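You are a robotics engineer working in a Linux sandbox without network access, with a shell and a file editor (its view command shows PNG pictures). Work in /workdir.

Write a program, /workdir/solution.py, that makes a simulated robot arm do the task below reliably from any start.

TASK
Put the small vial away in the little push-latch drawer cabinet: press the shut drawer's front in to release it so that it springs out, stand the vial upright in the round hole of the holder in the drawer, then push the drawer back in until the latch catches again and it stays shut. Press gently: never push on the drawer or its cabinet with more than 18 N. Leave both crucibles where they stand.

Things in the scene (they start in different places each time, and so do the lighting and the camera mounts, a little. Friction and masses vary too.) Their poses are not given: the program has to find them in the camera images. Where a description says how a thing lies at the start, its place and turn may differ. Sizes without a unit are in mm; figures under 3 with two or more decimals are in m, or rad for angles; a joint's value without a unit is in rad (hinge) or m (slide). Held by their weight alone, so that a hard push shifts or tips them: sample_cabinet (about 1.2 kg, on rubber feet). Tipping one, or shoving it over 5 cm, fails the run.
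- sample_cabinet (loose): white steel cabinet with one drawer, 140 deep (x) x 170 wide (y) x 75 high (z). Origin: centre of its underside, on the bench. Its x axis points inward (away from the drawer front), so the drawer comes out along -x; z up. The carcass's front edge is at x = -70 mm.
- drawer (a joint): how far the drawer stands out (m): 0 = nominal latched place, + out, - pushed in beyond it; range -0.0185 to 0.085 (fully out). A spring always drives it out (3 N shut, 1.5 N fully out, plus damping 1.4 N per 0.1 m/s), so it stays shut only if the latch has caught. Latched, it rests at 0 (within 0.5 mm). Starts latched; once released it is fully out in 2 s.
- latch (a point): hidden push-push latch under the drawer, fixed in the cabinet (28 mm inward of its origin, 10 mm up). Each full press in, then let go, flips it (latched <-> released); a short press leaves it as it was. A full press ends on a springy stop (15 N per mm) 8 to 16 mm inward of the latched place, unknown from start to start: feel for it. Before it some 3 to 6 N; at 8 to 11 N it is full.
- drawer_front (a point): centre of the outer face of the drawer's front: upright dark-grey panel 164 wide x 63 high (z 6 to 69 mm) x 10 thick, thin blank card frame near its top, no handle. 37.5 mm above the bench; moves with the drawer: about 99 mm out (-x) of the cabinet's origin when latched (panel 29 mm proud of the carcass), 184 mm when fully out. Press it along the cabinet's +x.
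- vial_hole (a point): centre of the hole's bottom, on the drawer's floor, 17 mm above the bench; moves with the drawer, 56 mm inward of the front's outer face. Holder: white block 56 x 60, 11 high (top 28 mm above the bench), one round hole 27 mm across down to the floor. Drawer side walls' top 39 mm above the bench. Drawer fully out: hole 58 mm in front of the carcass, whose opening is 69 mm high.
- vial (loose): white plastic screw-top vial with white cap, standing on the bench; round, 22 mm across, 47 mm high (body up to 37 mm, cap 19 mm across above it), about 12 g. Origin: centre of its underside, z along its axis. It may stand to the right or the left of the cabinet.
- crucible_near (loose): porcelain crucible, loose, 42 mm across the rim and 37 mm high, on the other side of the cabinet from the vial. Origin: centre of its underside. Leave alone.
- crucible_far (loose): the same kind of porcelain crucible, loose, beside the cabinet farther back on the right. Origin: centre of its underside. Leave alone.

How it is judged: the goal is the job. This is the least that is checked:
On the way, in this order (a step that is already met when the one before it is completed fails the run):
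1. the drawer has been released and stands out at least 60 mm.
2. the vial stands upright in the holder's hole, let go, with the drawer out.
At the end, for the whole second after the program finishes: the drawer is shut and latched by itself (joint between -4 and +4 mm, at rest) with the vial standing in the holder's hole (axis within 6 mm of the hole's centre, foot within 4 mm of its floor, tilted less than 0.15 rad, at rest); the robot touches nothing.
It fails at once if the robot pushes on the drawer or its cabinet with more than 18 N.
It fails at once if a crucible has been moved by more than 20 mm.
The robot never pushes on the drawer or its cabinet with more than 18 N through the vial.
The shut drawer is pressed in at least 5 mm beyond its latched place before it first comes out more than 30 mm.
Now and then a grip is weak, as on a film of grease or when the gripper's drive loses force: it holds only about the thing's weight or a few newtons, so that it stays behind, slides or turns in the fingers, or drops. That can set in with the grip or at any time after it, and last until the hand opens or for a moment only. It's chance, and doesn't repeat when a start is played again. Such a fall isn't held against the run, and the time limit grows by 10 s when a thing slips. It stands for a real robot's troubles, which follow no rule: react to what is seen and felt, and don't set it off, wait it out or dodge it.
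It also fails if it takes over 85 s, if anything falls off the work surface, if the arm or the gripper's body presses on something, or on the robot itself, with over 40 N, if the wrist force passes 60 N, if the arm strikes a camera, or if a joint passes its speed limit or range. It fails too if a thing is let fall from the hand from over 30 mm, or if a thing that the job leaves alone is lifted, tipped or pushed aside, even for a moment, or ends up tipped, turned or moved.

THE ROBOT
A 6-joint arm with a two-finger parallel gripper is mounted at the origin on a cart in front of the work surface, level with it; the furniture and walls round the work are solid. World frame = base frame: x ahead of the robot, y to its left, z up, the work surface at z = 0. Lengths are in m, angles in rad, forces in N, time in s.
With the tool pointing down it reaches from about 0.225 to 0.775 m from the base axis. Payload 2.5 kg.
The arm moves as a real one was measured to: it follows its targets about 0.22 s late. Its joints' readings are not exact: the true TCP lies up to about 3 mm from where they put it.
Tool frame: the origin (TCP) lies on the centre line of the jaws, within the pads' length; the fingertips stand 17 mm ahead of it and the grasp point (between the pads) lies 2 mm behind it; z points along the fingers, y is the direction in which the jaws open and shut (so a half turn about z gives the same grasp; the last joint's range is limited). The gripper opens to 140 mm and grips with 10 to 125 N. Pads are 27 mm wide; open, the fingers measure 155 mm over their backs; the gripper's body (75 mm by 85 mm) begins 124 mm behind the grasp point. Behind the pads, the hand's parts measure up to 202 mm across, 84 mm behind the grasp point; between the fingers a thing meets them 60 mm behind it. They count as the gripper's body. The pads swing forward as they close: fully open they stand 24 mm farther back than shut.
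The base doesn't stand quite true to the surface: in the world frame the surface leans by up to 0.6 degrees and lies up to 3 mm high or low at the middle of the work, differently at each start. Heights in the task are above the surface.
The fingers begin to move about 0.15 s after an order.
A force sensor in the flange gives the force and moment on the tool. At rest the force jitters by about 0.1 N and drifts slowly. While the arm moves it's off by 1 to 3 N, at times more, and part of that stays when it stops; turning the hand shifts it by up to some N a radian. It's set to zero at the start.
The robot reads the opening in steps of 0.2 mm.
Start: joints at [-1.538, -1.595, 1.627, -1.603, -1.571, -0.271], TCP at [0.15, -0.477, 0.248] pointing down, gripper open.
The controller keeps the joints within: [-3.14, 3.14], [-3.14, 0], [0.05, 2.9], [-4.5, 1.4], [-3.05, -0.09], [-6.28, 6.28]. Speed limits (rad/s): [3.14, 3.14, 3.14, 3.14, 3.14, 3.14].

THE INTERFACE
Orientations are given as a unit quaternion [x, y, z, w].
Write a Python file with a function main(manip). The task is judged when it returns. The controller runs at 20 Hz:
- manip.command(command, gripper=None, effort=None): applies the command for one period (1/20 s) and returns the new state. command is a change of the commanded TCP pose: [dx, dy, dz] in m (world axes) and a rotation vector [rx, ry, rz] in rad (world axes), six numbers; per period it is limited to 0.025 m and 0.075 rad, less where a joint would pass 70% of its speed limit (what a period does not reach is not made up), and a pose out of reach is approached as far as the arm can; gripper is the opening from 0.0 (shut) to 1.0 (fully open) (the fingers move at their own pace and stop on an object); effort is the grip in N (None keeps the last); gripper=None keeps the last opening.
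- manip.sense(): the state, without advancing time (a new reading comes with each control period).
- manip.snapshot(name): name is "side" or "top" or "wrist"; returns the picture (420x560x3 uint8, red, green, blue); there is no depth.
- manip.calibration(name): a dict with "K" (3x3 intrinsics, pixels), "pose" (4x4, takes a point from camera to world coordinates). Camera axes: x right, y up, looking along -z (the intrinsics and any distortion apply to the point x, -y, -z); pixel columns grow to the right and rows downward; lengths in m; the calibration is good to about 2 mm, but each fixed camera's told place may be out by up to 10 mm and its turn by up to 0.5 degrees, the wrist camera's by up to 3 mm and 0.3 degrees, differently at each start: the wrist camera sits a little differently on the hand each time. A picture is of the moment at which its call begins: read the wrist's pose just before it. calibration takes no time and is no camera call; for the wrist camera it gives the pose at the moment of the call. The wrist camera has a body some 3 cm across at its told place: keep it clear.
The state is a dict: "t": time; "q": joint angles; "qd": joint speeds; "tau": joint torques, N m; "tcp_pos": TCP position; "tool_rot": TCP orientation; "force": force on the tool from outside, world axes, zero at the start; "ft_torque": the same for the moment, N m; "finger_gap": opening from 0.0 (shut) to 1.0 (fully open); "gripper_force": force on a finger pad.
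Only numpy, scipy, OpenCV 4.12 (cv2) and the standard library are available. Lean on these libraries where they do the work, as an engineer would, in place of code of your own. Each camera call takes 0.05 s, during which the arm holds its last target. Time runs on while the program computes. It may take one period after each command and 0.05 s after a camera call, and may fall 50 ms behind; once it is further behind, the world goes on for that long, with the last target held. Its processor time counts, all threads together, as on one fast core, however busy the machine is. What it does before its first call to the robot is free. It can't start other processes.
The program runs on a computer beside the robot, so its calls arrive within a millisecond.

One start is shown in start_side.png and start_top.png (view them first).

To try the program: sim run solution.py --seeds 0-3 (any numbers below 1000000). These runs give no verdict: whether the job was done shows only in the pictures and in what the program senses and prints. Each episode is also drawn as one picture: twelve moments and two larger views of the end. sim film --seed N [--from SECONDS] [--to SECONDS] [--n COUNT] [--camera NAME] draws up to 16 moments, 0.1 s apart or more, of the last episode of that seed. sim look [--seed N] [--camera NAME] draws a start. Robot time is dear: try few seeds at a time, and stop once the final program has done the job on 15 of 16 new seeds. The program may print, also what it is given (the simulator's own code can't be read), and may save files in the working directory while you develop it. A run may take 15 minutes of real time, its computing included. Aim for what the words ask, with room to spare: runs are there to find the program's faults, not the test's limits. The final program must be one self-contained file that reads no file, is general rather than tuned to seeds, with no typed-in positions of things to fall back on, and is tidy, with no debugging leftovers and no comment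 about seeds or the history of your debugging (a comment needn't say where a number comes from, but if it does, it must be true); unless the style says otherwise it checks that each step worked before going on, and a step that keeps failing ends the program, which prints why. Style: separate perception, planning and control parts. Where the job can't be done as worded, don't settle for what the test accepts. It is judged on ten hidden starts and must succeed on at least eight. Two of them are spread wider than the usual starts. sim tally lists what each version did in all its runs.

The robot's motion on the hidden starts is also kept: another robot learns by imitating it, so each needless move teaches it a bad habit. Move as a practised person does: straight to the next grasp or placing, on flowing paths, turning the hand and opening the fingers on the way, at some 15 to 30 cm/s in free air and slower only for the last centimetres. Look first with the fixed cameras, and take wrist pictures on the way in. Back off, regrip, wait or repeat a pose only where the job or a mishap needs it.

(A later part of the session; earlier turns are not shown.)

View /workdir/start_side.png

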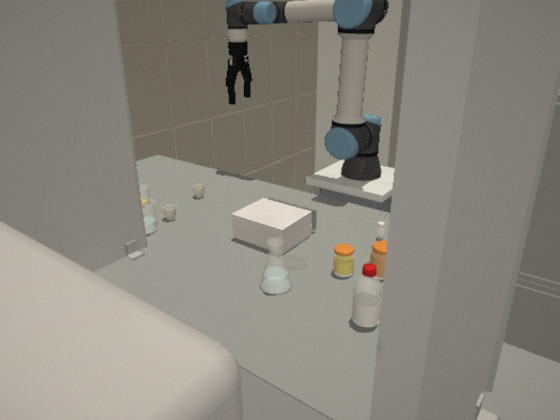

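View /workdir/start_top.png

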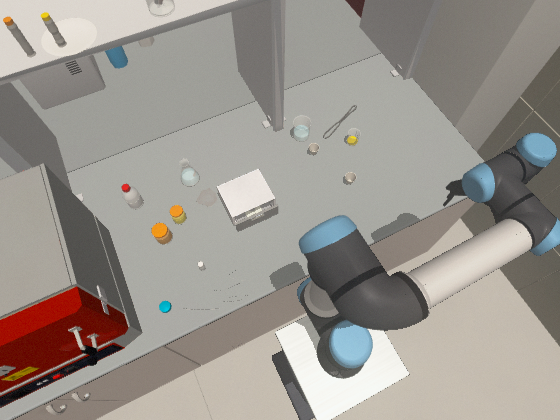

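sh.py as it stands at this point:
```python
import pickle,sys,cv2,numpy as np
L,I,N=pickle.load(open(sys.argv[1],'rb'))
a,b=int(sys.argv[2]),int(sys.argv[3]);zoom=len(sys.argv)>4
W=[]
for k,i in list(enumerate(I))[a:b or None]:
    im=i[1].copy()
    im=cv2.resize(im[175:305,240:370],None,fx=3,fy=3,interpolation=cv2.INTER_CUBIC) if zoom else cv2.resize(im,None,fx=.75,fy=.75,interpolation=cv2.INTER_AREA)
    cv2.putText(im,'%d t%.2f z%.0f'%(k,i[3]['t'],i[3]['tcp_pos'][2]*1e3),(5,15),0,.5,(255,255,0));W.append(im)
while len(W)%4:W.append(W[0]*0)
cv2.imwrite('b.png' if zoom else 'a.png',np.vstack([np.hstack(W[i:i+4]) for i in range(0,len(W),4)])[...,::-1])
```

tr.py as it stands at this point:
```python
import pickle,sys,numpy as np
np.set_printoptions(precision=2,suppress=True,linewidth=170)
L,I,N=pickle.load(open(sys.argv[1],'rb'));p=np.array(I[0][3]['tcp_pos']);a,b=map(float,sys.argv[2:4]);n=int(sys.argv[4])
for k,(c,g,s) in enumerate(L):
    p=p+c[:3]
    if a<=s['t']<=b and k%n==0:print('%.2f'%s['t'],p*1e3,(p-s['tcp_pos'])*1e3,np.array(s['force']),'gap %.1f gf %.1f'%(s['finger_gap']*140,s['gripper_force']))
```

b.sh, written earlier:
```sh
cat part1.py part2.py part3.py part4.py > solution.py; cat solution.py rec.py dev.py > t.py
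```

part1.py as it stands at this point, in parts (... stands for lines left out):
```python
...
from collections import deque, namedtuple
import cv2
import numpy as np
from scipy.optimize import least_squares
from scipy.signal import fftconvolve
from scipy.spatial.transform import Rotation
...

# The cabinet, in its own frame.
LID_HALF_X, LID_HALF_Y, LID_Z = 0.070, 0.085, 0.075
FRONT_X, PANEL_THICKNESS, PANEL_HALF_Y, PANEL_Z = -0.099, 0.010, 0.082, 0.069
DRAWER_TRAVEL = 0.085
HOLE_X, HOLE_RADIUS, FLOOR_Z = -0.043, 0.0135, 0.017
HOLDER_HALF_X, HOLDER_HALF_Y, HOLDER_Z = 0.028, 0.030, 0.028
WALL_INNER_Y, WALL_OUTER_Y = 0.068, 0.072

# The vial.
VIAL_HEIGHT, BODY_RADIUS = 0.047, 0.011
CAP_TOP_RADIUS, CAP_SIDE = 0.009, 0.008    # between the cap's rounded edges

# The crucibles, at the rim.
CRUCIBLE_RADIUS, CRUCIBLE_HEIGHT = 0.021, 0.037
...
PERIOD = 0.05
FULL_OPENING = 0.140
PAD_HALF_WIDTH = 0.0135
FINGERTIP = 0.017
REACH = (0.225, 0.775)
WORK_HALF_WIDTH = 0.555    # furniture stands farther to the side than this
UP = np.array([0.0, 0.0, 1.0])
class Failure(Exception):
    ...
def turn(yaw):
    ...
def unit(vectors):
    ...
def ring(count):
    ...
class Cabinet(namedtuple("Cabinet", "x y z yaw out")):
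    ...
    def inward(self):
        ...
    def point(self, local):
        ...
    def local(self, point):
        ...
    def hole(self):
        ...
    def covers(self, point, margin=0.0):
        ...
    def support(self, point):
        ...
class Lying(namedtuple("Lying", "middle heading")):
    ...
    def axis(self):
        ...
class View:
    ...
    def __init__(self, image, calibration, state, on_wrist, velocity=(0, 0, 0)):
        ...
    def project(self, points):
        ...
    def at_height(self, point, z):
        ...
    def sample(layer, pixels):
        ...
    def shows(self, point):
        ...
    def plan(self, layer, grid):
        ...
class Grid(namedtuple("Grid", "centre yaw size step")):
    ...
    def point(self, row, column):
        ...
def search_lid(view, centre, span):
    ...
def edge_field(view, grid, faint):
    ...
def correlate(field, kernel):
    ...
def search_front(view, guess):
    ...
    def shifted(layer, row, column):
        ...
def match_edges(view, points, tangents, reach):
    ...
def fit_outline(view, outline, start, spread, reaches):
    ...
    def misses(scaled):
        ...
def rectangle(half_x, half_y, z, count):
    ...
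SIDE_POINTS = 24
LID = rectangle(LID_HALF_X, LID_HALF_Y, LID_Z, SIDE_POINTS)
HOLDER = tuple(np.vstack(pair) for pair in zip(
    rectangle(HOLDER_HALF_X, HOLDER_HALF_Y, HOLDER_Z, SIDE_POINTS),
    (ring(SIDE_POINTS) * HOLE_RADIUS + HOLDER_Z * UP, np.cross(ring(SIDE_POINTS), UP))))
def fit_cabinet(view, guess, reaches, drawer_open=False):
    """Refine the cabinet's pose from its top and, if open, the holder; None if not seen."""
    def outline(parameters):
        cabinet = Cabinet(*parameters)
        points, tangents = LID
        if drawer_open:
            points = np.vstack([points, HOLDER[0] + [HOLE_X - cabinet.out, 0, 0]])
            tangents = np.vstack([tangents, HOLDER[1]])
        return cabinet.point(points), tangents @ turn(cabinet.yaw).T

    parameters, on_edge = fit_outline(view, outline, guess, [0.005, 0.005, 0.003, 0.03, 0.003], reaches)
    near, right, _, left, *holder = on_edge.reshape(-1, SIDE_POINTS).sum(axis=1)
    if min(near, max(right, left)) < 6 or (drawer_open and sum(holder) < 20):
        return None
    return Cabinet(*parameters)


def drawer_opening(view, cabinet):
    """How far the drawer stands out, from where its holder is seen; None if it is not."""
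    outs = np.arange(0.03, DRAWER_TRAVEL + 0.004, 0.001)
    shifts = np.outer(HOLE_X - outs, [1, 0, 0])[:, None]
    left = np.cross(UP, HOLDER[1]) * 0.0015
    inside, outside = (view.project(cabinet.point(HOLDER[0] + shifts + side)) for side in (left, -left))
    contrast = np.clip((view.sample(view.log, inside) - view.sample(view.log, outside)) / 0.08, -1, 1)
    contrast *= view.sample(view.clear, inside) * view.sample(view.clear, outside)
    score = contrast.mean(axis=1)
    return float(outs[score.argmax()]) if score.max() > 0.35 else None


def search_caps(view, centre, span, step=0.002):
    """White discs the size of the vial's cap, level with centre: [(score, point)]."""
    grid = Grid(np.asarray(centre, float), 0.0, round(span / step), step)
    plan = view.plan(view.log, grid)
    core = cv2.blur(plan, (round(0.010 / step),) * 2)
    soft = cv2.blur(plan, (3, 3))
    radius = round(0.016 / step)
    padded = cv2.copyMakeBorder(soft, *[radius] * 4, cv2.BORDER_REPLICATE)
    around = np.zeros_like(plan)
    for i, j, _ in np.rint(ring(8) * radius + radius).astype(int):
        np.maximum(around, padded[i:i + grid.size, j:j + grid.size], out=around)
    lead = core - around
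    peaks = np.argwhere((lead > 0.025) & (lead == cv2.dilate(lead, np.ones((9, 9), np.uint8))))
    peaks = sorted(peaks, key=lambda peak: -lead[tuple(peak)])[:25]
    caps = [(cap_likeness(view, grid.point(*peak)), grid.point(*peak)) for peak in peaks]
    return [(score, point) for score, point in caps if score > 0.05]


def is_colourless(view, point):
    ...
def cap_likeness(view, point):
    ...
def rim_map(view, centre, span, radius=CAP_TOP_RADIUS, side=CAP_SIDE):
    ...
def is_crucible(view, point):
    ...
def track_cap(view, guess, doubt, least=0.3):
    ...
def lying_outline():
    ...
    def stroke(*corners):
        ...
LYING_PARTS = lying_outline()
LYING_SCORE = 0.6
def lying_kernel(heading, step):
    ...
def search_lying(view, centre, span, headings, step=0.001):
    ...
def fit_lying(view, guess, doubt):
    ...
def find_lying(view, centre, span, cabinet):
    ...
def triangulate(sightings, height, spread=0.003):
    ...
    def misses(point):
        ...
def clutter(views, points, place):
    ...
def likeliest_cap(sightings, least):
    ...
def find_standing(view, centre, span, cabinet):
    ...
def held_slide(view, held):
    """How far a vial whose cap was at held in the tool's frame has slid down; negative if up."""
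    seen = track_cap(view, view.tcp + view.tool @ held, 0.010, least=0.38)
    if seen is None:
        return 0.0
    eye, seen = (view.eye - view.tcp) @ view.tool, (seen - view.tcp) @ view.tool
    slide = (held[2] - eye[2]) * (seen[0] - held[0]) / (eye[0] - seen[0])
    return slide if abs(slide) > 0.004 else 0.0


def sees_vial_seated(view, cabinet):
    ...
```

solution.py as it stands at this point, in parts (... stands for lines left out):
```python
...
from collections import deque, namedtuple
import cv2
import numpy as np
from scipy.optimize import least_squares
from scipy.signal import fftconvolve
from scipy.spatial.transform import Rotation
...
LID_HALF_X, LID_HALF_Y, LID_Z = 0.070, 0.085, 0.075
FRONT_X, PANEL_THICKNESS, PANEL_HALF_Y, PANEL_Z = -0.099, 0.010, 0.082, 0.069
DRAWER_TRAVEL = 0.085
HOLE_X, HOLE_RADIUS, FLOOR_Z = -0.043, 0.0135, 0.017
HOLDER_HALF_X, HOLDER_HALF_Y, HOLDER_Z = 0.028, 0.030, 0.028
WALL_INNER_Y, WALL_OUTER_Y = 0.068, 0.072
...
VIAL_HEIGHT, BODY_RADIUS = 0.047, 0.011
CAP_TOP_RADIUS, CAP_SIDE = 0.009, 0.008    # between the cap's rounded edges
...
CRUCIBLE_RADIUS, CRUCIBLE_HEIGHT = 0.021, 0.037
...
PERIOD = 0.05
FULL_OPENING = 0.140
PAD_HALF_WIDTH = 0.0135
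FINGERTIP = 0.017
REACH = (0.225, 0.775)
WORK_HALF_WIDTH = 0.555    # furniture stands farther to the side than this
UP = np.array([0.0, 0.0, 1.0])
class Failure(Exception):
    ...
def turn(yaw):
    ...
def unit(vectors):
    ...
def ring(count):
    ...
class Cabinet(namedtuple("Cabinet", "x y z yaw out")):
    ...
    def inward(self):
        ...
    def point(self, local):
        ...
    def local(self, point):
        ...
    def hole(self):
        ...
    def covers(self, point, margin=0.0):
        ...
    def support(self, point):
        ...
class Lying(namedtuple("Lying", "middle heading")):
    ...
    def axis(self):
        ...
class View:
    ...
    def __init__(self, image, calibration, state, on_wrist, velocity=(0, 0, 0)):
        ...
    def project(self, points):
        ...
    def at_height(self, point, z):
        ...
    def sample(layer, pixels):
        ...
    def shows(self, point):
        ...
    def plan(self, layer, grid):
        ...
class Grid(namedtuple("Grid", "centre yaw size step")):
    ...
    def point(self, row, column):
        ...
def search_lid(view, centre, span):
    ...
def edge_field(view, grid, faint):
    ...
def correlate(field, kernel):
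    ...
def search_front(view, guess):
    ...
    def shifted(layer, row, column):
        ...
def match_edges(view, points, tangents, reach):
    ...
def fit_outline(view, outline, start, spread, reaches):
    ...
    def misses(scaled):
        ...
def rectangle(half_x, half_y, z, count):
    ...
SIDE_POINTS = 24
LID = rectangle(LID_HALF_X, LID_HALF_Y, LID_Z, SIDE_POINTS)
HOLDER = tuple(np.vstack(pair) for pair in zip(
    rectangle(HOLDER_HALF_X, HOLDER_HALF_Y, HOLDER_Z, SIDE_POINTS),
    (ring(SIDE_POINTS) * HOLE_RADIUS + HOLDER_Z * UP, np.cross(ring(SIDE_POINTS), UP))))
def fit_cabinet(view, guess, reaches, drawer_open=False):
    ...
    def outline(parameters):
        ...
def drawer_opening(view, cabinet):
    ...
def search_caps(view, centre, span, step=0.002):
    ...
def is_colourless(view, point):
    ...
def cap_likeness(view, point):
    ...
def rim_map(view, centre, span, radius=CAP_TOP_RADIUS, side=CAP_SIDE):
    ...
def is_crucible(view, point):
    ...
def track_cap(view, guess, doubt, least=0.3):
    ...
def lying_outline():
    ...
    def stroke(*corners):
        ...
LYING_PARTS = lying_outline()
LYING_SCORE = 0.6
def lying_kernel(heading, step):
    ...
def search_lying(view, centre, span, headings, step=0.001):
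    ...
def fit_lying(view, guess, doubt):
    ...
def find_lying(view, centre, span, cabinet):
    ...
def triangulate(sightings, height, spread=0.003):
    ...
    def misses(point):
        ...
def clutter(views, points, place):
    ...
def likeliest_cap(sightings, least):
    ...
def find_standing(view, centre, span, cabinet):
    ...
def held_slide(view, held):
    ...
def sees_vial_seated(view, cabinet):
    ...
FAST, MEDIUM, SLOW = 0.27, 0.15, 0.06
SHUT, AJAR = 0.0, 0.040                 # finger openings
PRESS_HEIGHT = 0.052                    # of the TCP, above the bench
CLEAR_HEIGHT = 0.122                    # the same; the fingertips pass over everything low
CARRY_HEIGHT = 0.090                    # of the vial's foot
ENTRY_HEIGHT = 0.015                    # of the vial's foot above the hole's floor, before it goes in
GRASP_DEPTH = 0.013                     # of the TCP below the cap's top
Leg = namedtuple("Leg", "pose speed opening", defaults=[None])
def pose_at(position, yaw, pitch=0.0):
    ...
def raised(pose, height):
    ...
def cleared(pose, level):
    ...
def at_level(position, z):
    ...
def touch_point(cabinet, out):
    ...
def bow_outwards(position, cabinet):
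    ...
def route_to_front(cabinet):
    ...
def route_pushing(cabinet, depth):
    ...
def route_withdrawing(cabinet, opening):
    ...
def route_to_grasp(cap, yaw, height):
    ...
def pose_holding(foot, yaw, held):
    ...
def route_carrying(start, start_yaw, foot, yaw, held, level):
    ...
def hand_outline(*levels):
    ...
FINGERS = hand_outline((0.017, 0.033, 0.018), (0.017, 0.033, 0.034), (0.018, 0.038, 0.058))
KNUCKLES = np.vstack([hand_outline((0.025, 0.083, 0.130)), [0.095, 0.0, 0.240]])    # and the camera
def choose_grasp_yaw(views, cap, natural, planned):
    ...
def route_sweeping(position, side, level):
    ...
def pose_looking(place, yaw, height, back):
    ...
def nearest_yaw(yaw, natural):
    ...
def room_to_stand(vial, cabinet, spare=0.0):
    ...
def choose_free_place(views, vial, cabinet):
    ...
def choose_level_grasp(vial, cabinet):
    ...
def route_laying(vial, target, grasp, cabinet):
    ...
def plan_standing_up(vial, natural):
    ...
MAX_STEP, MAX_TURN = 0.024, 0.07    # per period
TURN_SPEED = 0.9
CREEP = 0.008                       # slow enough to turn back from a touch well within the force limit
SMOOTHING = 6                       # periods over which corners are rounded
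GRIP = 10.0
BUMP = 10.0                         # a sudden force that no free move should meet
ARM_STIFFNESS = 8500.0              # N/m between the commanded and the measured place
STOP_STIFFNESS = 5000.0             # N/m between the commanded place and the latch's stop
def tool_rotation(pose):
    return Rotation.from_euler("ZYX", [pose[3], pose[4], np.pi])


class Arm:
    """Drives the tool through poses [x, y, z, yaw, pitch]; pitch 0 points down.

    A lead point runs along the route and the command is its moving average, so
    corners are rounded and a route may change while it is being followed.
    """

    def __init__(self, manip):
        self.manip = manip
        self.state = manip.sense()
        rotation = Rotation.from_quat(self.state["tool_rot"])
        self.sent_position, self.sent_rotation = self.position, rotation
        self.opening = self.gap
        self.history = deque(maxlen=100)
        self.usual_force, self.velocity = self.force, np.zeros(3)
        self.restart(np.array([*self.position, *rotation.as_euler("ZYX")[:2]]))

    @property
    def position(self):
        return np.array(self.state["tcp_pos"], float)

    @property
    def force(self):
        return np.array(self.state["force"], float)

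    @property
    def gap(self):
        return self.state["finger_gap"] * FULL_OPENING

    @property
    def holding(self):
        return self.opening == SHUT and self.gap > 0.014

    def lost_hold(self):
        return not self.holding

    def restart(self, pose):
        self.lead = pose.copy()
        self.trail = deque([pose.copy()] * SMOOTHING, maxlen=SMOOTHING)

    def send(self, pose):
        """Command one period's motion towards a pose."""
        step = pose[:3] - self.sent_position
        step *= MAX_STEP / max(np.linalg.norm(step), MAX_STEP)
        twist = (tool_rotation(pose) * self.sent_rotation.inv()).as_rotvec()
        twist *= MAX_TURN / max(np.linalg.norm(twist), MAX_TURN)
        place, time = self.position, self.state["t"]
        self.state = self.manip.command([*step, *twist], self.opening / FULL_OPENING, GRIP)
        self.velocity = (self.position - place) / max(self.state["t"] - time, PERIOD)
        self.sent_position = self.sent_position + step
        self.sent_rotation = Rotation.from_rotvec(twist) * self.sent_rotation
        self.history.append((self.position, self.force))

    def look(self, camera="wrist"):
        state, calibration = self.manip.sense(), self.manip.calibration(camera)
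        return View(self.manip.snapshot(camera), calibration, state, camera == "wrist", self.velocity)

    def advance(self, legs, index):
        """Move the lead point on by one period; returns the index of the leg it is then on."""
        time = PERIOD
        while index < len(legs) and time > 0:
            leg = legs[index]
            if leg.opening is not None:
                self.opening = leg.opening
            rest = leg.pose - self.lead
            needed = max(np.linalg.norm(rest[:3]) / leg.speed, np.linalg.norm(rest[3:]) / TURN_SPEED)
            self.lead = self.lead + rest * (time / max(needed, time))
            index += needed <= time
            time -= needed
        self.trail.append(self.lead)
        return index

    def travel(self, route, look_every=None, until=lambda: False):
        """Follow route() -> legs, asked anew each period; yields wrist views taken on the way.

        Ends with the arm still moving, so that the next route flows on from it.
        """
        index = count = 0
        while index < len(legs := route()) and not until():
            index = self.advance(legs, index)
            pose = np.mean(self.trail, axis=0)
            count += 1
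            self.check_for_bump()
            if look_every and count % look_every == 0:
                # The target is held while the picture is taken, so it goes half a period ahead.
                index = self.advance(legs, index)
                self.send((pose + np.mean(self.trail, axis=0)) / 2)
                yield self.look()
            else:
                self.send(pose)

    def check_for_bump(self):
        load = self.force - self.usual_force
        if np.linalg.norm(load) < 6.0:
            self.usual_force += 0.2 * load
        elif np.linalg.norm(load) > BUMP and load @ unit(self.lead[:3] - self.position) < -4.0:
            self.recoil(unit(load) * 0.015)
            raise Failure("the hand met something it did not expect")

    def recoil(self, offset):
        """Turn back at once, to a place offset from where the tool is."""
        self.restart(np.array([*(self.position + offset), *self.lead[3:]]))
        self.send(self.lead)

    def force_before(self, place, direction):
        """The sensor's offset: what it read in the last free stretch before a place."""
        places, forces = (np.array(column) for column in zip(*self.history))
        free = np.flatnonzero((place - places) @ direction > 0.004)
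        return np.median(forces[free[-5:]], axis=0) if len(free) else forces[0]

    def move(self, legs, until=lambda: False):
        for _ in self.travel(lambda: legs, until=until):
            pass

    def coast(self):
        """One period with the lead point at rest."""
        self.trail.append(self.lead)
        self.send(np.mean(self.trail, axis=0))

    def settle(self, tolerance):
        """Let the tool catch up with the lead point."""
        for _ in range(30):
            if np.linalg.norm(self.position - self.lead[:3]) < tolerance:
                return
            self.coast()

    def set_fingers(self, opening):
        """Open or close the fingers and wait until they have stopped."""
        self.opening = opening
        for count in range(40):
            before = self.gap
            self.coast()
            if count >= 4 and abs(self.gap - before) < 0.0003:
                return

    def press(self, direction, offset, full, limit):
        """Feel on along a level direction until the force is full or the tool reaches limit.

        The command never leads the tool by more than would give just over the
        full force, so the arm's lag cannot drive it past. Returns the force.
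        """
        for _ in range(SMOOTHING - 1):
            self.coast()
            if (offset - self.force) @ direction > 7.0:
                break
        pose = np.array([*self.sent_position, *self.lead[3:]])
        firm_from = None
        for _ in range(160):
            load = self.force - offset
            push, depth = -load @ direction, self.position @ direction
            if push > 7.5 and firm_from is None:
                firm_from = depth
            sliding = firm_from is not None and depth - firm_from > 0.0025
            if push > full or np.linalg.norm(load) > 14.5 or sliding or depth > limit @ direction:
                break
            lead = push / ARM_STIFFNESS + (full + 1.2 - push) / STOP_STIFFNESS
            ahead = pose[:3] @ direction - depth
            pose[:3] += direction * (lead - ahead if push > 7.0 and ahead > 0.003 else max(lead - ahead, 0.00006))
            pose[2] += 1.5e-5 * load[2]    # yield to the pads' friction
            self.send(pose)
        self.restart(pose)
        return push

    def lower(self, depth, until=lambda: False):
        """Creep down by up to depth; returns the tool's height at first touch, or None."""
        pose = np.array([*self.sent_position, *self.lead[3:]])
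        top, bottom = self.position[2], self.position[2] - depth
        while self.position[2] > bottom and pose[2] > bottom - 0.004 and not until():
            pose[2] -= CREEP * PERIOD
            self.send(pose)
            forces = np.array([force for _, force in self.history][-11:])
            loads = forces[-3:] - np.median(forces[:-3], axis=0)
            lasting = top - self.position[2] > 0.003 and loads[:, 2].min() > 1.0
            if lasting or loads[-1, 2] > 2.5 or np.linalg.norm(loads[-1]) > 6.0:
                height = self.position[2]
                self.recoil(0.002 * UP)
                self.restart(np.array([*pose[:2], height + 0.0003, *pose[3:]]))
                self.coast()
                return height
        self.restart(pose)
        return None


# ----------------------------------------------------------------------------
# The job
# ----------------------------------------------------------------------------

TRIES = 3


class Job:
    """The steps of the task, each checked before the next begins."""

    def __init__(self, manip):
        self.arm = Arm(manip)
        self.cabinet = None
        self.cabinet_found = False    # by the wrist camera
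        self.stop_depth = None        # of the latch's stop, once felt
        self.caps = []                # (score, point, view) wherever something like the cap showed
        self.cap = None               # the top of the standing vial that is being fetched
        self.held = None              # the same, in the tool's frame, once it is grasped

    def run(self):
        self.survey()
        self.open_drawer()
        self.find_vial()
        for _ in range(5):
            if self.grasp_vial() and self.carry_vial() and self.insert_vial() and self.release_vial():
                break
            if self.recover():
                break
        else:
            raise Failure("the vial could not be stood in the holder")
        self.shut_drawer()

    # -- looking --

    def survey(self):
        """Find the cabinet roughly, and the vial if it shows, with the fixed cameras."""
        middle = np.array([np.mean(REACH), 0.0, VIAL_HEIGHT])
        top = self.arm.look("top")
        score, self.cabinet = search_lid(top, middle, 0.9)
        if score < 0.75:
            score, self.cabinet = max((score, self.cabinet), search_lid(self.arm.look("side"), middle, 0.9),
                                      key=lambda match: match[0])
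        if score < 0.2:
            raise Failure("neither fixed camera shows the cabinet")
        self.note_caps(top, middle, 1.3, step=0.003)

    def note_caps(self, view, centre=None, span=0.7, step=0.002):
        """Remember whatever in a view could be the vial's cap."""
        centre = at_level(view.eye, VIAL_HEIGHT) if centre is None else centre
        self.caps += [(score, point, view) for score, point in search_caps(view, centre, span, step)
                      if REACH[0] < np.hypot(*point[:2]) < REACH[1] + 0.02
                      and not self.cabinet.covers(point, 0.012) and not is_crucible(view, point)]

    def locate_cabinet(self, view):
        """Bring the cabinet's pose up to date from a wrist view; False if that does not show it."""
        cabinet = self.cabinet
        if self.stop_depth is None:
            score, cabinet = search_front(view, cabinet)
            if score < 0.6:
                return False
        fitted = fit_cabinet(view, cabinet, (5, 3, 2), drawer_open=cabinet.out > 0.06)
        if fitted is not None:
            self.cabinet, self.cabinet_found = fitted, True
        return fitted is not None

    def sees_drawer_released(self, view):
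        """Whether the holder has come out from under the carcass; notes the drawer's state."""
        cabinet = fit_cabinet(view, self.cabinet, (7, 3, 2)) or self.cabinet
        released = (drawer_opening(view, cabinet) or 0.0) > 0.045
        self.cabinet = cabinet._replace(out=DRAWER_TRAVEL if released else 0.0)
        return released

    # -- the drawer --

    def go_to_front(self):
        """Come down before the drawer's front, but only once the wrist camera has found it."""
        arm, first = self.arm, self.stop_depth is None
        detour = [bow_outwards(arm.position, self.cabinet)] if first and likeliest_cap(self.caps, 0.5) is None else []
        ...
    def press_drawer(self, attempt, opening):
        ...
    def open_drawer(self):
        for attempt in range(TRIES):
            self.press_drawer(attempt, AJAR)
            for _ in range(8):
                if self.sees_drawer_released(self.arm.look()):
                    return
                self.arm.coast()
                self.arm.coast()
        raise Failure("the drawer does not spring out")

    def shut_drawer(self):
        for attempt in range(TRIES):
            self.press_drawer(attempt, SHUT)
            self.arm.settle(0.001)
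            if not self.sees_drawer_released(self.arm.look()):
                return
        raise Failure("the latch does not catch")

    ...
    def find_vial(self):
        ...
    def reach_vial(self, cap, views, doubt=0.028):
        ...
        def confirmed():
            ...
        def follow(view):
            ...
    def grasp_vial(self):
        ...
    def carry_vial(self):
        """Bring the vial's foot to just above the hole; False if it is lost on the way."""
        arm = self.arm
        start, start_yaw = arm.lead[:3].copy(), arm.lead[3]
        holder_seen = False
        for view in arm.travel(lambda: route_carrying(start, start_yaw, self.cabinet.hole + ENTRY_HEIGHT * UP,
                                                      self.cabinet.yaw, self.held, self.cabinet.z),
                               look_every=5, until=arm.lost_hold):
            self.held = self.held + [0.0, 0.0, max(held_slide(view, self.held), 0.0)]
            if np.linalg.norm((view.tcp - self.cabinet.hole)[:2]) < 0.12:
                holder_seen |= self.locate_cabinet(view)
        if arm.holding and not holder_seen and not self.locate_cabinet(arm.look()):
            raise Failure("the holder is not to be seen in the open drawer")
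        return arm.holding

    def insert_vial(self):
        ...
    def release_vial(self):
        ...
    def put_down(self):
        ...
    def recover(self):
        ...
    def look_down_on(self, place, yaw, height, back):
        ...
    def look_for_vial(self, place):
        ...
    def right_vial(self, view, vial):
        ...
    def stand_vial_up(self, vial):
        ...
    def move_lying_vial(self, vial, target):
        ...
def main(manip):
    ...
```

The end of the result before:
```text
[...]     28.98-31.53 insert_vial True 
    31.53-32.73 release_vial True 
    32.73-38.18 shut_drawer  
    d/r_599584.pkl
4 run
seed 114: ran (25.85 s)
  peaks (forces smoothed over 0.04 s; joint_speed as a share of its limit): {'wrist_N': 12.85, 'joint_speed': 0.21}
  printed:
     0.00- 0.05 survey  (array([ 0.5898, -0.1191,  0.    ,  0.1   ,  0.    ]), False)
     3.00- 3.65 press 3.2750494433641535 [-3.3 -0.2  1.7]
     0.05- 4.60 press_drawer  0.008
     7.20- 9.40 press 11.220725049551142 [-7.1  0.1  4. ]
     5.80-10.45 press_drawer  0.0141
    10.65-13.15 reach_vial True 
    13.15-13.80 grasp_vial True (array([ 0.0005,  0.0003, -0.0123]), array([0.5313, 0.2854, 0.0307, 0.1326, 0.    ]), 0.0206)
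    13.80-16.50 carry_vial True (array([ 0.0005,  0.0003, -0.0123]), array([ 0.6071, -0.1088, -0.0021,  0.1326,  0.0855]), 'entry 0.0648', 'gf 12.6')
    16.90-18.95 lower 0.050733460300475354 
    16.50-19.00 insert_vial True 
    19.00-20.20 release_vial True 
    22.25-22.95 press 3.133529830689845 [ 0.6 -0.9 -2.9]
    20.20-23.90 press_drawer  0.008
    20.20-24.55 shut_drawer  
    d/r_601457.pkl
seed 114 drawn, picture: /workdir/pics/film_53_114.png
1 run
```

```bash
cd /workdir; python3 sh.py d/r_608141.pkl 21 33 z;  python3 sh.py d/r_601457.pkl -4 0; python3 tr.py d/r_608141.pkl 11.7 14.3 3
```

View /workdir/a.png

View /workdir/b.png

```text
11.80 [ 582.06 -235.18  127.04] [-13.21  62.84   0.38] [1.8  7.26 0.04] gap 20.6 gf 12.5
12.00 [ 572.96 -188.82  127.04] [-12.25  57.06  -0.28] [ 0.3   6.31 -0.68] gap 20.6 gf 12.5
12.20 [ 562.56 -135.83  127.04] [-12.17  56.    -0.33] [-0.15  9.67  0.84] gap 19.8 gf 11.9
12.35 [554.76 -96.09 127.04] [-12.34  57.1   -0.29] [ 0.31  7.39 -1.09] gap 19.8 gf 11.9
12.55 [544.36 -43.1  127.04] [-12.29  56.69  -0.25] [ 1.17  6.8  -0.01] gap 19.8 gf 11.9
12.70 [535.42   2.41 126.65] [-13.48  62.76  -0.55] [ 1.4   7.36 -0.21] gap 19.8 gf 11.9
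12.90 [529.97  29.43 117.94] [-8.91 39.04 -8.29] [0.82 8.3  0.49] gap 19.8 gf 11.9
13.10 [528.95  32.29  95.74] [ -3.07  10.44 -20.37] [1.24 7.58 0.01] gap 19.8 gf 11.9
13.25 [528.92  32.2   81.75] [ -1.11   2.83 -20.77] [ 0.41  6.42 -0.11] gap 19.8 gf 11.9
13.45 [529.05  32.27  71.38] [ -0.12   0.53 -12.92] [0.89 7.76 0.54] gap 19.8 gf 11.9
13.60 [529.13  32.31  69.31] [ 0.07  0.18 -6.17] [ 0.63  7.22 -0.58] gap 19.8 gf 11.9
13.75 [529.15  32.32  69.3 ] [ 0.1   0.05 -1.88] [ 0.54  6.91 -0.17] gap 19.8 gf 11.9
13.90 [529.15  32.32  68.1 ] [ 0.03  0.01 -1.58] [ 0.82  7.32 -0.35] gap 19.8 gf 11.9
14.05 [529.15  32.32  66.9 ] [-0.12  0.05 -1.81] [-0.2   7.13  5.24] gap 19.8 gf 12.3
14.25 [529.15  32.32  69.51] [-0.18  0.04  0.63] [1.24 7.22 0.52] gap 19.8 gf 12.0
```

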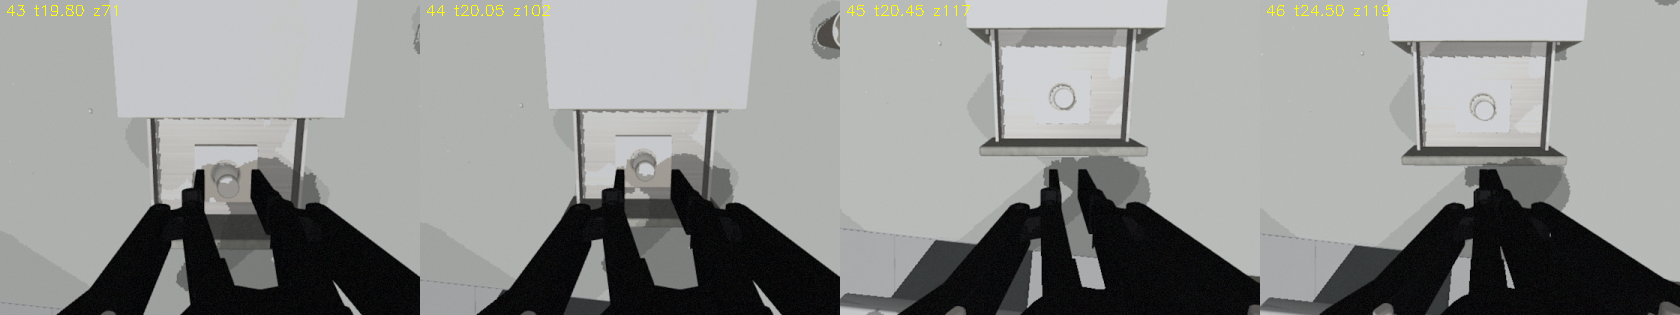

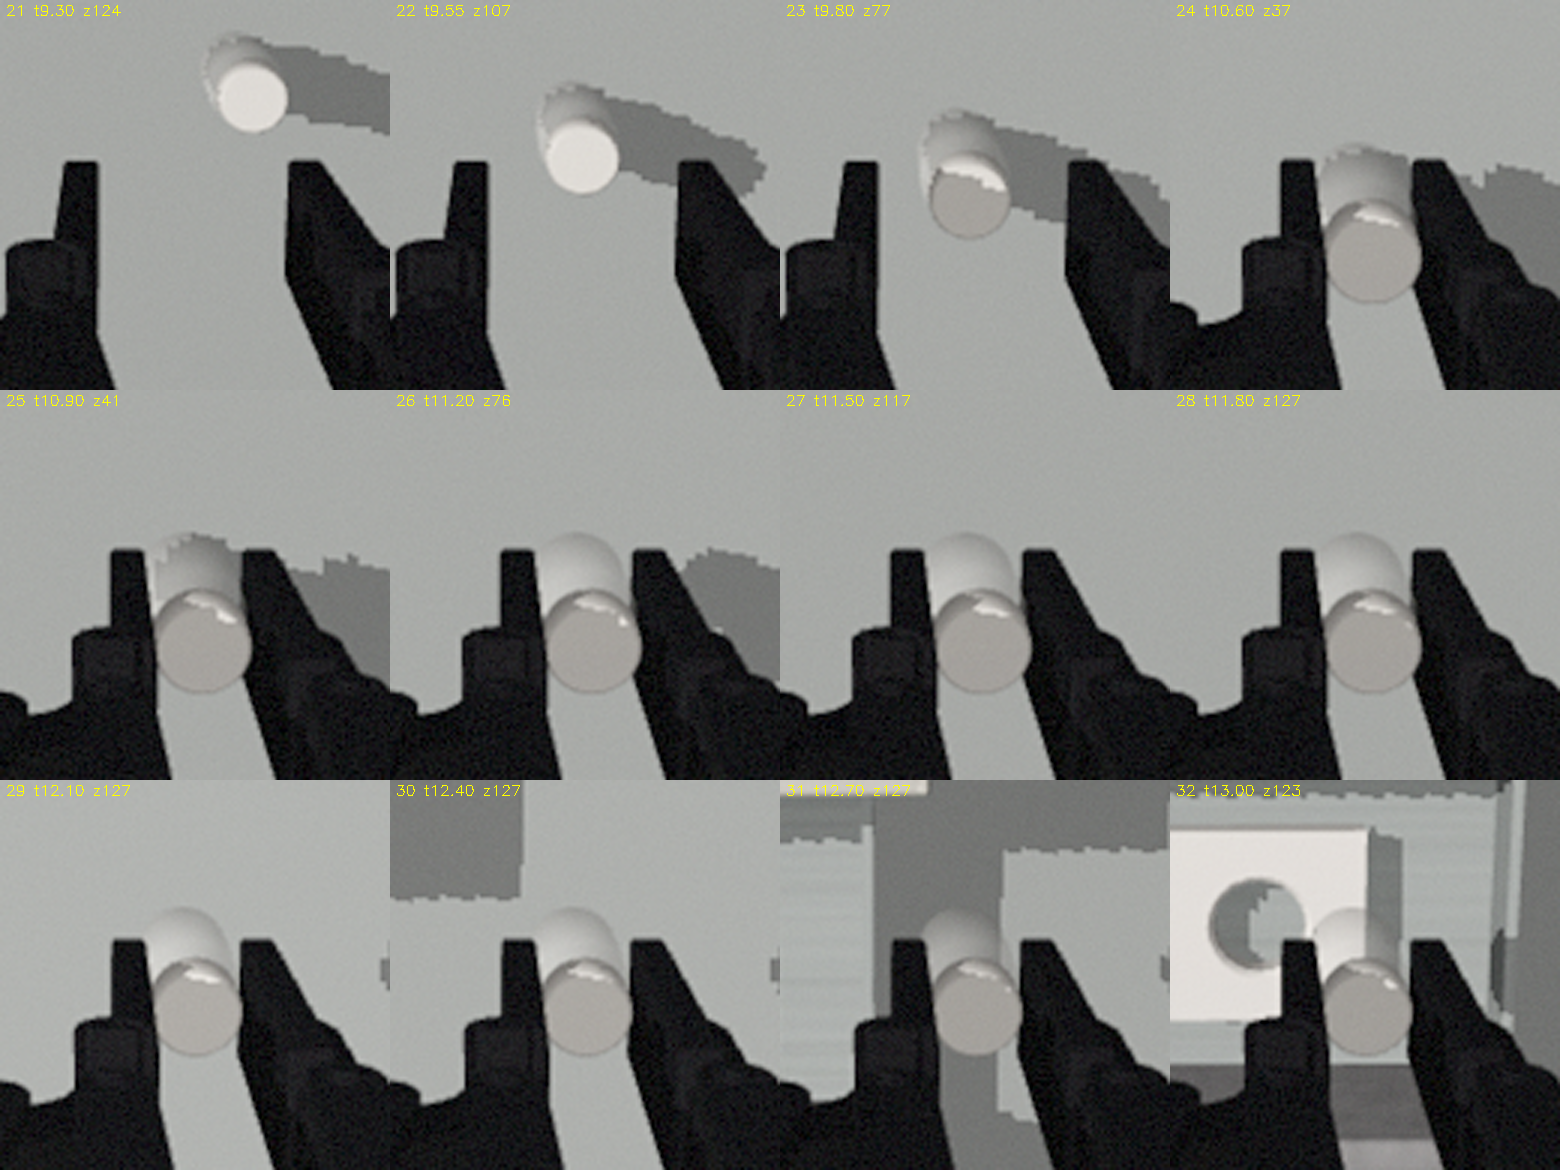

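```bash
cd /workdir; python3 - <<'E'
s=open('part1.py').read()
a=s.index("def drawer_opening");b=s.index("def search_caps")
s=s[:a]+'''def drawer_evidence(view, cabinet):
    """How well, from 0 to 1, a view shows the drawer's walls standing out, and its front in the shut place."""
    def straight_edges(x, z):
        return edge_field(view, Grid(cabinet.point([x, 0.0, z]), cabinet.yaw, 181, 0.001), 0.012).real

    along = -straight_edges(FRONT_X - 0.022, WALL_Z)[78:103].mean(axis=0)
    wall = round((WALL_INNER_Y + WALL_OUTER_Y) / 2 / 0.001)
    walls = min(along[90 + side * wall - 4:90 + side * wall + 5].max() for side in (-1, 1))
    across = straight_edges(FRONT_X, PANEL_Z)[:, 15:166].mean(axis=1)
    return walls, min(across[86:95].max(), across[96:105].max())


'''+s[b:]
s=s.replace("WALL_INNER_Y, WALL_OUTER_Y = 0.068, 0.072","WALL_INNER_Y, WALL_OUTER_Y, WALL_Z = 0.068, 0.072, 0.039")
s=s.replace("[0.005, 0.005, 0.003, 0.03, 0.003]","[0.005, 0.005, 0.003, 0.03, 0.0003]")
s=s.replace('''    near, right, _, left, *holder = on_edge.reshape(-1, SIDE_POINTS).sum(axis=1)
    if min(near, max(right, left)) < 6 or (drawer_open and sum(holder) < 20):
        return None
    return Cabinet(*parameters)''','''    near, right, _, left = on_edge.reshape(-1, SIDE_POINTS).sum(axis=1)[:4]
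    return Cabinet(*parameters) if min(near, max(right, left)) >= 6 else None''')
s=s.replace('''    seen = track_cap(view, view.tcp + view.tool @ held, 0.010, least=0.38)
    if seen is None:''','''    slides = np.arange(-0.012, 0.031, 0.006)
    places = view.tcp + (held + np.outer(slides, UP)) @ view.tool.T
    scores = [rim_map(view, place, 0.003)[0].max() - 0.06 * (abs(slide) > 0.001) for slide, place in zip(slides, places)]
    seen = track_cap(view, places[np.argmax(scores)], 0.002, least=0.33)
    if seen is None:''').replace('''    eye, seen = (view.eye - view.tcp) @ view.tool, (seen - view.tcp) @ view.tool
    slide = (held[2] - eye[2]) * (seen[0] - held[0]) / (eye[0] - seen[0])
''','''    eye, seen = (view.eye - view.tcp) @ view.tool, (seen - view.tcp) @ view.tool
    slide = eye[2] + (seen[2] - eye[2]) * (eye[0] - held[0]) / (eye[0] - seen[0]) - held[2]
''')
open('part1.py','w').write(s)
E
sh b.sh; cat > t11.py <<'E'
import pickle,glob,time
from solution import *
np.set_printoptions(precision=2,suppress=True,linewidth=200)
for f in sorted(glob.glob('d/r_*')):
    L,I,N=pickle.load(open(f,'rb'));cab=None;held=None;o=[];sl=[];prev=None
    for k,i in enumerate(I):
        v=View(*i[1:],i[0]=='wrist');t=i[3]['t'];g=i[3]['finger_gap']*140
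        if i[0]!='wrist':
            if t<.2:
                r=search_lid(v,(.5,0),.9)
                if r[0]>.7:cab=r[1]
            continue
        if t<4:
            s,c=search_front(v,cab)
            if s>.6:cab=fit_cabinet(v,c,(5,3,2)) or cab
            continue
        x,y,z=cab.local(v.tcp)
        if abs(y)<.005 and x<-.14 and (t<9 or k==len(I)-1):o.append('%s%.2f/%.2f'%('E' if k==len(I)-1 else '',*drawer_evidence(v,cab)))
        if 15<g<22 and i[3]['gripper_force']>1 and held is not False:
            if held is None:
                p=track_cap(v,v.tcp+.0125*UP,.005);held=(p-v.tcp)@v.tool if p is not None else False
            else:t0=time.time();sl.append(held_slide(v,held)*1e3);dt=time.time()-t0
        elif held is not None:held=False
    print(f[4:10],*o,'|',np.array(sl).round())
print(dt)
E
python3 t11.py
```

```text
Traceback (most recent call last):
  File "/workdir/t11.py", line 14, in <module>
    s,c=search_front(v,cab)
        ~~~~~~~~~~~~^^^^^^^
  File "/workdir/solution.py", line 203, in search_front
    centre = guess.point([-LID_HALF_X, 0.0, LID_Z])
             ^^^^^^^^^^^
AttributeError: 'NoneType' object has no attribute 'point'
```

```bash
cd /workdir; sed -i 's/if r\[0\]>.7:cab=r\[1\]/if cab is None or r[0]>b:b,cab=r/; s/if t<.2:/if t<.3:/; s/print(f\[4:10\],/print(f[4:10],round(b,2),/' t11.py; python3 t11.py
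```

```text
550259 0.65 -0.26/-0.05 -0.01/-0.10 0.95/-0.10 0.95/0.05 E0.00/0.78 | [0. 0. 0. 0. 7. 8. 8. 7. 8. 8. 6.]
558333 0.94 -0.37/0.23 -0.23/0.04 0.80/-0.12 0.99/-0.14 0.99/0.20 E-0.09/0.82 | [0. 0. 0. 0. 0. 0. 0. 0. 0.]
568777 0.97 E-0.06/0.83 | [0. 0. 0. 0. 0. 0. 0. 0.]
573708 0.92 -0.43/0.14 -0.05/0.03 E-0.06/0.79 | [0. 0. 0. 0. 0. 0.]
574924 0.78 -0.48/0.14 -0.27/0.07 0.97/-0.24 E-0.05/0.77 | [0. 0. 0. 0. 0. 0. 0. 0. 0. 0. 0.]
576251 0.94 -0.52/0.38 -0.43/0.19 0.45/-0.06 0.99/-0.12 0.99/0.23 E-0.19/0.75 | [0. 0. 0. 0. 0. 0. 0. 0.]
581922 0.93 -0.31/0.21 -0.18/0.16 0.99/-0.11 E-0.05/0.91 | [0. 0. 0.]
582930 0.95 E-0.10/0.82 | [0. 0. 0. 0. 0. 0. 0. 0.]
584746 0.97 -0.01/0.48 -0.08/0.26 1.00/-0.14 E0.24/0.93 | [0. 0. 0. 0. 0. 0. 0. 0. 0. 0. 0.]
585811 0.95 -0.41/0.10 -0.32/0.09 0.46/-0.14 1.00/-0.27 1.00/0.09 E-0.09/0.78 | [0. 0. 0. 0. 0.]
587093 0.97 0.05/0.46 0.09/0.20 E0.41/0.86 | [0. 0. 0. 0. 0. 0. 0. 0.]
587753 0.93 -0.32/0.23 0.62/-0.11 E0.01/0.91 | [0. 0. 0.]
590017 0.95 E0.00/0.82 | []
593090 0.97 -0.34/0.17 -0.23/-0.10 1.00/-0.18 E0.00/0.82 | [0. 0. 0. 0. 0. 0. 0. 0. 0. 0. 0.]
593515 0.8 -0.36/0.10 -0.03/0.17 0.93/-0.18 0.98/0.13 | [0. 0. 0. 0. 0. 0. 0. 0. 0.]
595233 0.96 -0.17/0.21 -0.11/-0.10 0.85/-0.15 0.99/-0.14 0.98/0.11 E0.00/0.83 | [0. 0. 0. 0. 0. 0. 0. 0.]
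595640 0.98 -0.30/-0.03 -0.10/-0.10 E0.06/0.82 | [0. 0. 0. 0. 0. 0. 0. 0. 0.]
598827 0.93 -0.52/0.13 -0.45/0.10 0.99/-0.25 E-0.18/0.84 | [0. 0. 0. 0. 0. 0. 0. 0. 0. 0.]
599584 0.97 -0.41/-0.01 -0.34/0.06 0.81/-0.16 E0.00/0.83 | [0. 0. 0. 0. 0.]
601457 0.97 0.00/0.84 0.00/0.84 -0.01/0.84 0.00/0.85 0.00/0.83 0.00/0.84 0.00/0.83 0.00/0.83 -0.01/0.84 -0.00/0.96 E1.00/-0.10 | [0. 0. 0. 0. 0. 0. 0. 0. 0. 0.]
601861 0.94 | []
608141 0.89 -0.37/0.31 -0.22/0.21 0.93/-0.03 0.99/0.02 0.99/0.09 E-0.18/0.86 | [ 0.  0.  0.  0. 16. 17. 16. 14. 15. 15. 15. 15. 15. 15. 15. 15.]
610076 0.89 -0.24/0.36 -0.15/-0.07 0.81/-0.19 0.98/-0.18 E0.00/0.90 | [0. 0. 0. 0. 0. 0. 0. 0.]
611833 0.94 -0.29/0.13 -0.26/0.01 1.00/-0.18 E0.00/0.81 | [0. 0. 0. 0. 0. 0. 0. 0. 0.]
612362 0.97 -0.38/0.16 0.04/0.03 E-0.08/0.76 | [0. 0. 0. 0.]
613341 0.97 -0.52/0.12 -0.36/0.18 0.99/-0.19 E-0.16/0.74 | [0. 0. 0. 0. 0. 0. 0. 0. 0. 0. 0. 0. 0. 0.]
613431 0.97 -0.41/0.26 -0.01/0.14 | [0. 0. 0. 0. 0. 0.]
613815 0.98 -0.35/0.45 0.32/0.14 E-0.13/0.89 | [0. 0. 0. 0.]
619362 0.98 -0.39/0.14 0.01/-0.09 E0.00/0.84 | [0. 0. 0. 0. 0. 0. 0. 0.]
621783 0.88 -0.33/0.14 -0.06/-0.17 E-0.00/0.89 | [0. 0. 0. 4. 4. 4. 4. 4. 0.]
624505 0.88 -0.37/0.25 -0.15/-0.08 E0.00/0.84 | [0. 0. 0. 0. 0. 0. 0. 0.]
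643541 0.93 -0.37/0.07 0.42/-0.21 E0.00/0.80 | [0. 0. 0. 0. 0. 0. 0. 0. 0.]
0.020512104034423828
```

```bash
cd /workdir; python3 - <<'E'
s=open('part4.py').read()
a=s.index("    def sees_drawer_released");b=s.index("    # -- the drawer --")
s=s[:a]+'''    def look_at_drawer(self):
        """Note whether the drawer has sprung out: returns (it has, its front shows in the shut place)."""
        view = self.arm.look()
        cabinet = fit_cabinet(view, self.cabinet, (7, 3, 2)) or self.cabinet
        walls, front = drawer_evidence(view, cabinet)
        released = walls > max(0.5, front)
        self.cabinet = cabinet._replace(out=DRAWER_TRAVEL if released else 0.0)
        return released, front > 0.45

'''+s[b:]
s=s.replace('''                if self.sees_drawer_released(self.arm.look()):
                    return
                self.arm.coast()
                self.arm.coast()
''','''                released, _ = self.look_at_drawer()
                if released:
                    return
                self.arm.coast()
                self.arm.coast()
''').replace('''            if not self.sees_drawer_released(self.arm.look()):
                return
''','''            released, shut = self.look_at_drawer()
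            if not released:
                if not shut:
                    raise Failure("the drawer's front is not where it is when shut")
                return
''').replace("holder_seen","cabinet_seen").replace("the holder is not to be seen in the open drawer","the wrist camera does not find the cabinet again")
open('part4.py','w').write(s)
s=open('part1.py').read()
s=s.replace("    scores = [rim_map(view, place, 0.003)[0].max() - 0.06 * (abs(slide) > 0.001) for slide, place in zip(slides, places)]\n","    scores = np.array([rim_map(view, place, 0.003)[0].max() for place in places]) - 0.06 * (np.abs(slides) > 0.001)\n")
open('part1.py','w').write(s)
E
sh b.sh; awk 'length>120' solution.py; cat solution.py rec.py inj3.py dev.py > ti.py; sim run ti.py --seeds 114-114 | grep -e press -e shut -e Stop -e peaks; sim run t.py --seeds 200-207 | grep -v -e survey -e ' press' -e drawn -e reach_vial.True -e release_vial.True
```

```text
  peaks (forces smoothed over 0.04 s; joint_speed as a share of its limit): {'wrist_N': 12.85, 'joint_speed': 0.21}
     3.00- 3.65 press 3.2750494433641535 [-3.3 -0.2  1.7]
     0.05- 4.60 press_drawer  0.008
     7.20- 9.40 press 11.220725049551142 [-7.1  0.1  4. ]
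     5.80-10.45 press_drawer  0.0141
    22.50-23.20 press 3.267772379021685 [ 0.2 -1.5 -3.1]
    20.45-24.15 press_drawer  0.008
    27.00-29.50 press 11.12824451629736 [-6.4 -0.5  2. ]
    24.80-30.55 press_drawer  0.0148
    20.45-31.20 shut_drawer  
seed 200: ran (23.75 s)
  peaks (forces smoothed over 0.04 s; joint_speed as a share of its limit): {'wrist_N': 11.02, 'joint_speed': 0.22}
  printed:
    10.10-10.75 grasp_vial True (array([ 0.0004, -0.0007, -0.0124]), array([ 0.4138,  0.3978,  0.036 , -0.1806,  0.    ]), 0.0206)
    10.75-13.45 carry_vial True (array([ 0.0004, -0.0007, -0.0124]), array([ 0.6852, -0.0271,  0.0005, -0.1817,  0.0852]), 'entry 0.0691', 'gf 12.4')
    13.90-15.65 lower 0.055731580255796706 
    13.45-15.70 insert_vial True 
    16.90-22.45 shut_drawer  
    d/r_586550.pkl
seed 201: ran (24.2 s)
  peaks (forces smoothed over 0.04 s; joint_speed as a share of its limit): {'wrist_N': 11.32, 'joint_speed': 0.24}
  printed:
    10.15-10.80 grasp_vial True (array([ 0.0002,  0.0001, -0.0124]), array([0.4325, 0.3232, 0.0302, 0.0582, 0.    ]), 0.0206)
    10.80-13.40 carry_vial True (array([ 0.0002,  0.0001, -0.0124]), array([ 0.5784, -0.0579, -0.0041,  0.0592,  0.0861]), 'entry 0.0625', 'gf 13.0')
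    13.80-16.20 lower 0.04586355766032269 
    13.40-16.25 insert_vial True 
    17.45-22.90 shut_drawer  
    d/r_644078.pkl
seed 202: ran (23.95 s, 0.05 s of it while the program computed)
  peaks (forces smoothed over 0.04 s; joint_speed as a share of its limit): {'wrist_N': 11.54, 'joint_speed': 0.25}
  printed:
    10.05-10.65 grasp_vial True (array([-0.    , -0.0002, -0.0122]), array([0.5512, 0.359 , 0.0311, 0.1218, 0.    ]), 0.0206)
    10.65-13.25 carry_vial True (array([-0.    , -0.0002, -0.0122]), array([ 0.5353,  0.0061, -0.0033,  0.1224,  0.0859]), 'entry 0.0636', 'gf 12.7')
    13.70-15.95 lower 0.04823398422358607 
    13.25-16.00 insert_vial True 
    17.20-22.60 shut_drawer  
    d/r_583561.pkl
seed 203: ran (21.65 s)
  peaks (forces smoothed over 0.04 s; joint_speed as a share of its limit): {'wrist_N': 11.11, 'joint_speed': 0.25}
  printed:
     8.70- 9.35 grasp_vial True (array([ 0.0004,  0.0008, -0.0124]), array([ 0.481 ,  0.2399,  0.034 , -0.1484,  0.    ]), 0.0206)
     9.35-11.45 carry_vial True (array([ 0.0004,  0.0008, -0.0124]), array([ 0.5607, -0.0254, -0.0012, -0.154 ,  0.0842]), 'entry 0.0660', 'gf 12.6')
    11.85-13.75 lower 0.05292135297194092 
    11.45-13.80 insert_vial True 
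    15.00-20.35 shut_drawer  
    d/r_631893.pkl
seed 204: ran (21.75 s)
  peaks (forces smoothed over 0.04 s; joint_speed as a share of its limit): {'wrist_N': 10.85, 'joint_speed': 0.25}
  printed:
     8.60- 9.30 grasp_vial True (array([ 0.0009,  0.0001, -0.0125]), array([ 0.5123,  0.3599,  0.0363, -0.1541,  0.    ]), 0.0206)
     9.30-11.20 carry_vial True (array([ 0.0009,  0.0001, -0.0125]), array([ 0.6438,  0.1315,  0.0012, -0.1537,  0.0863]), 'entry 0.0677', 'gf 12.7')
    11.60-13.75 lower 0.05311984096589688 
    11.20-13.80 insert_vial True 
    15.00-20.45 shut_drawer  
    d/r_587023.pkl
seed 205: ran (23.25 s)
  peaks (forces smoothed over 0.04 s; joint_speed as a share of its limit): {'wrist_N': 11.14, 'joint_speed': 0.2}
  printed:
     9.25- 9.95 grasp_vial True (array([ 0.0002, -0.0006, -0.0125]), array([ 0.5056,  0.2983,  0.0355, -0.1795,  0.    ]), 0.0206)
     9.95-12.75 carry_vial True (array([ 0.0002, -0.0006, -0.0125]), array([ 0.6605, -0.1577,  0.001 , -0.1811,  0.0862]), 'entry 0.0675', 'gf 12.6')
    13.15-15.35 lower 0.052648271621547935 
    12.75-15.40 insert_vial True 
    16.60-21.95 shut_drawer  
    d/r_588878.pkl
seed 206: ran (24.45 s)
  peaks (forces smoothed over 0.04 s; joint_speed as a share of its limit): {'wrist_N': 11.32, 'joint_speed': 0.24}
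  printed:
    10.60-11.25 grasp_vial True (array([-0.    , -0.0002, -0.0123]), array([ 0.4802, -0.3617,  0.0328, -0.0935,  0.    ]), 0.0206)
    11.25-13.95 carry_vial True (array([-0.    , -0.0002, -0.0123]), array([ 0.6675,  0.0417, -0.0032, -0.0944,  0.0851]), 'entry 0.0659', 'gf 12.6')
    14.40-16.30 lower 0.05078233278692329 
    13.95-16.35 insert_vial True 
    17.55-23.15 shut_drawer  
    d/r_617267.pkl
seed 207: ran (23.6 s)
  peaks (forces smoothed over 0.04 s; joint_speed as a share of its limit): {'wrist_N': 10.92, 'joint_speed': 0.22}
  printed:
     9.75-10.45 grasp_vial True (array([-0.0001, -0.0014, -0.0125]), array([0.4097, 0.3111, 0.0372, 0.0515, 0.    ]), 0.0206)
    10.45-12.85 carry_vial True (array([-0.0001, -0.0014, -0.0125]), array([ 0.6575, -0.0052,  0.0021,  0.0511,  0.0859]), 'entry 0.0688', 'gf 12.5')
    13.30-15.40 lower 0.054340680095340106 
    12.85-15.45 insert_vial True 
    16.65-22.30 shut_drawer  
    d/r_607246.pkl
8 run
```

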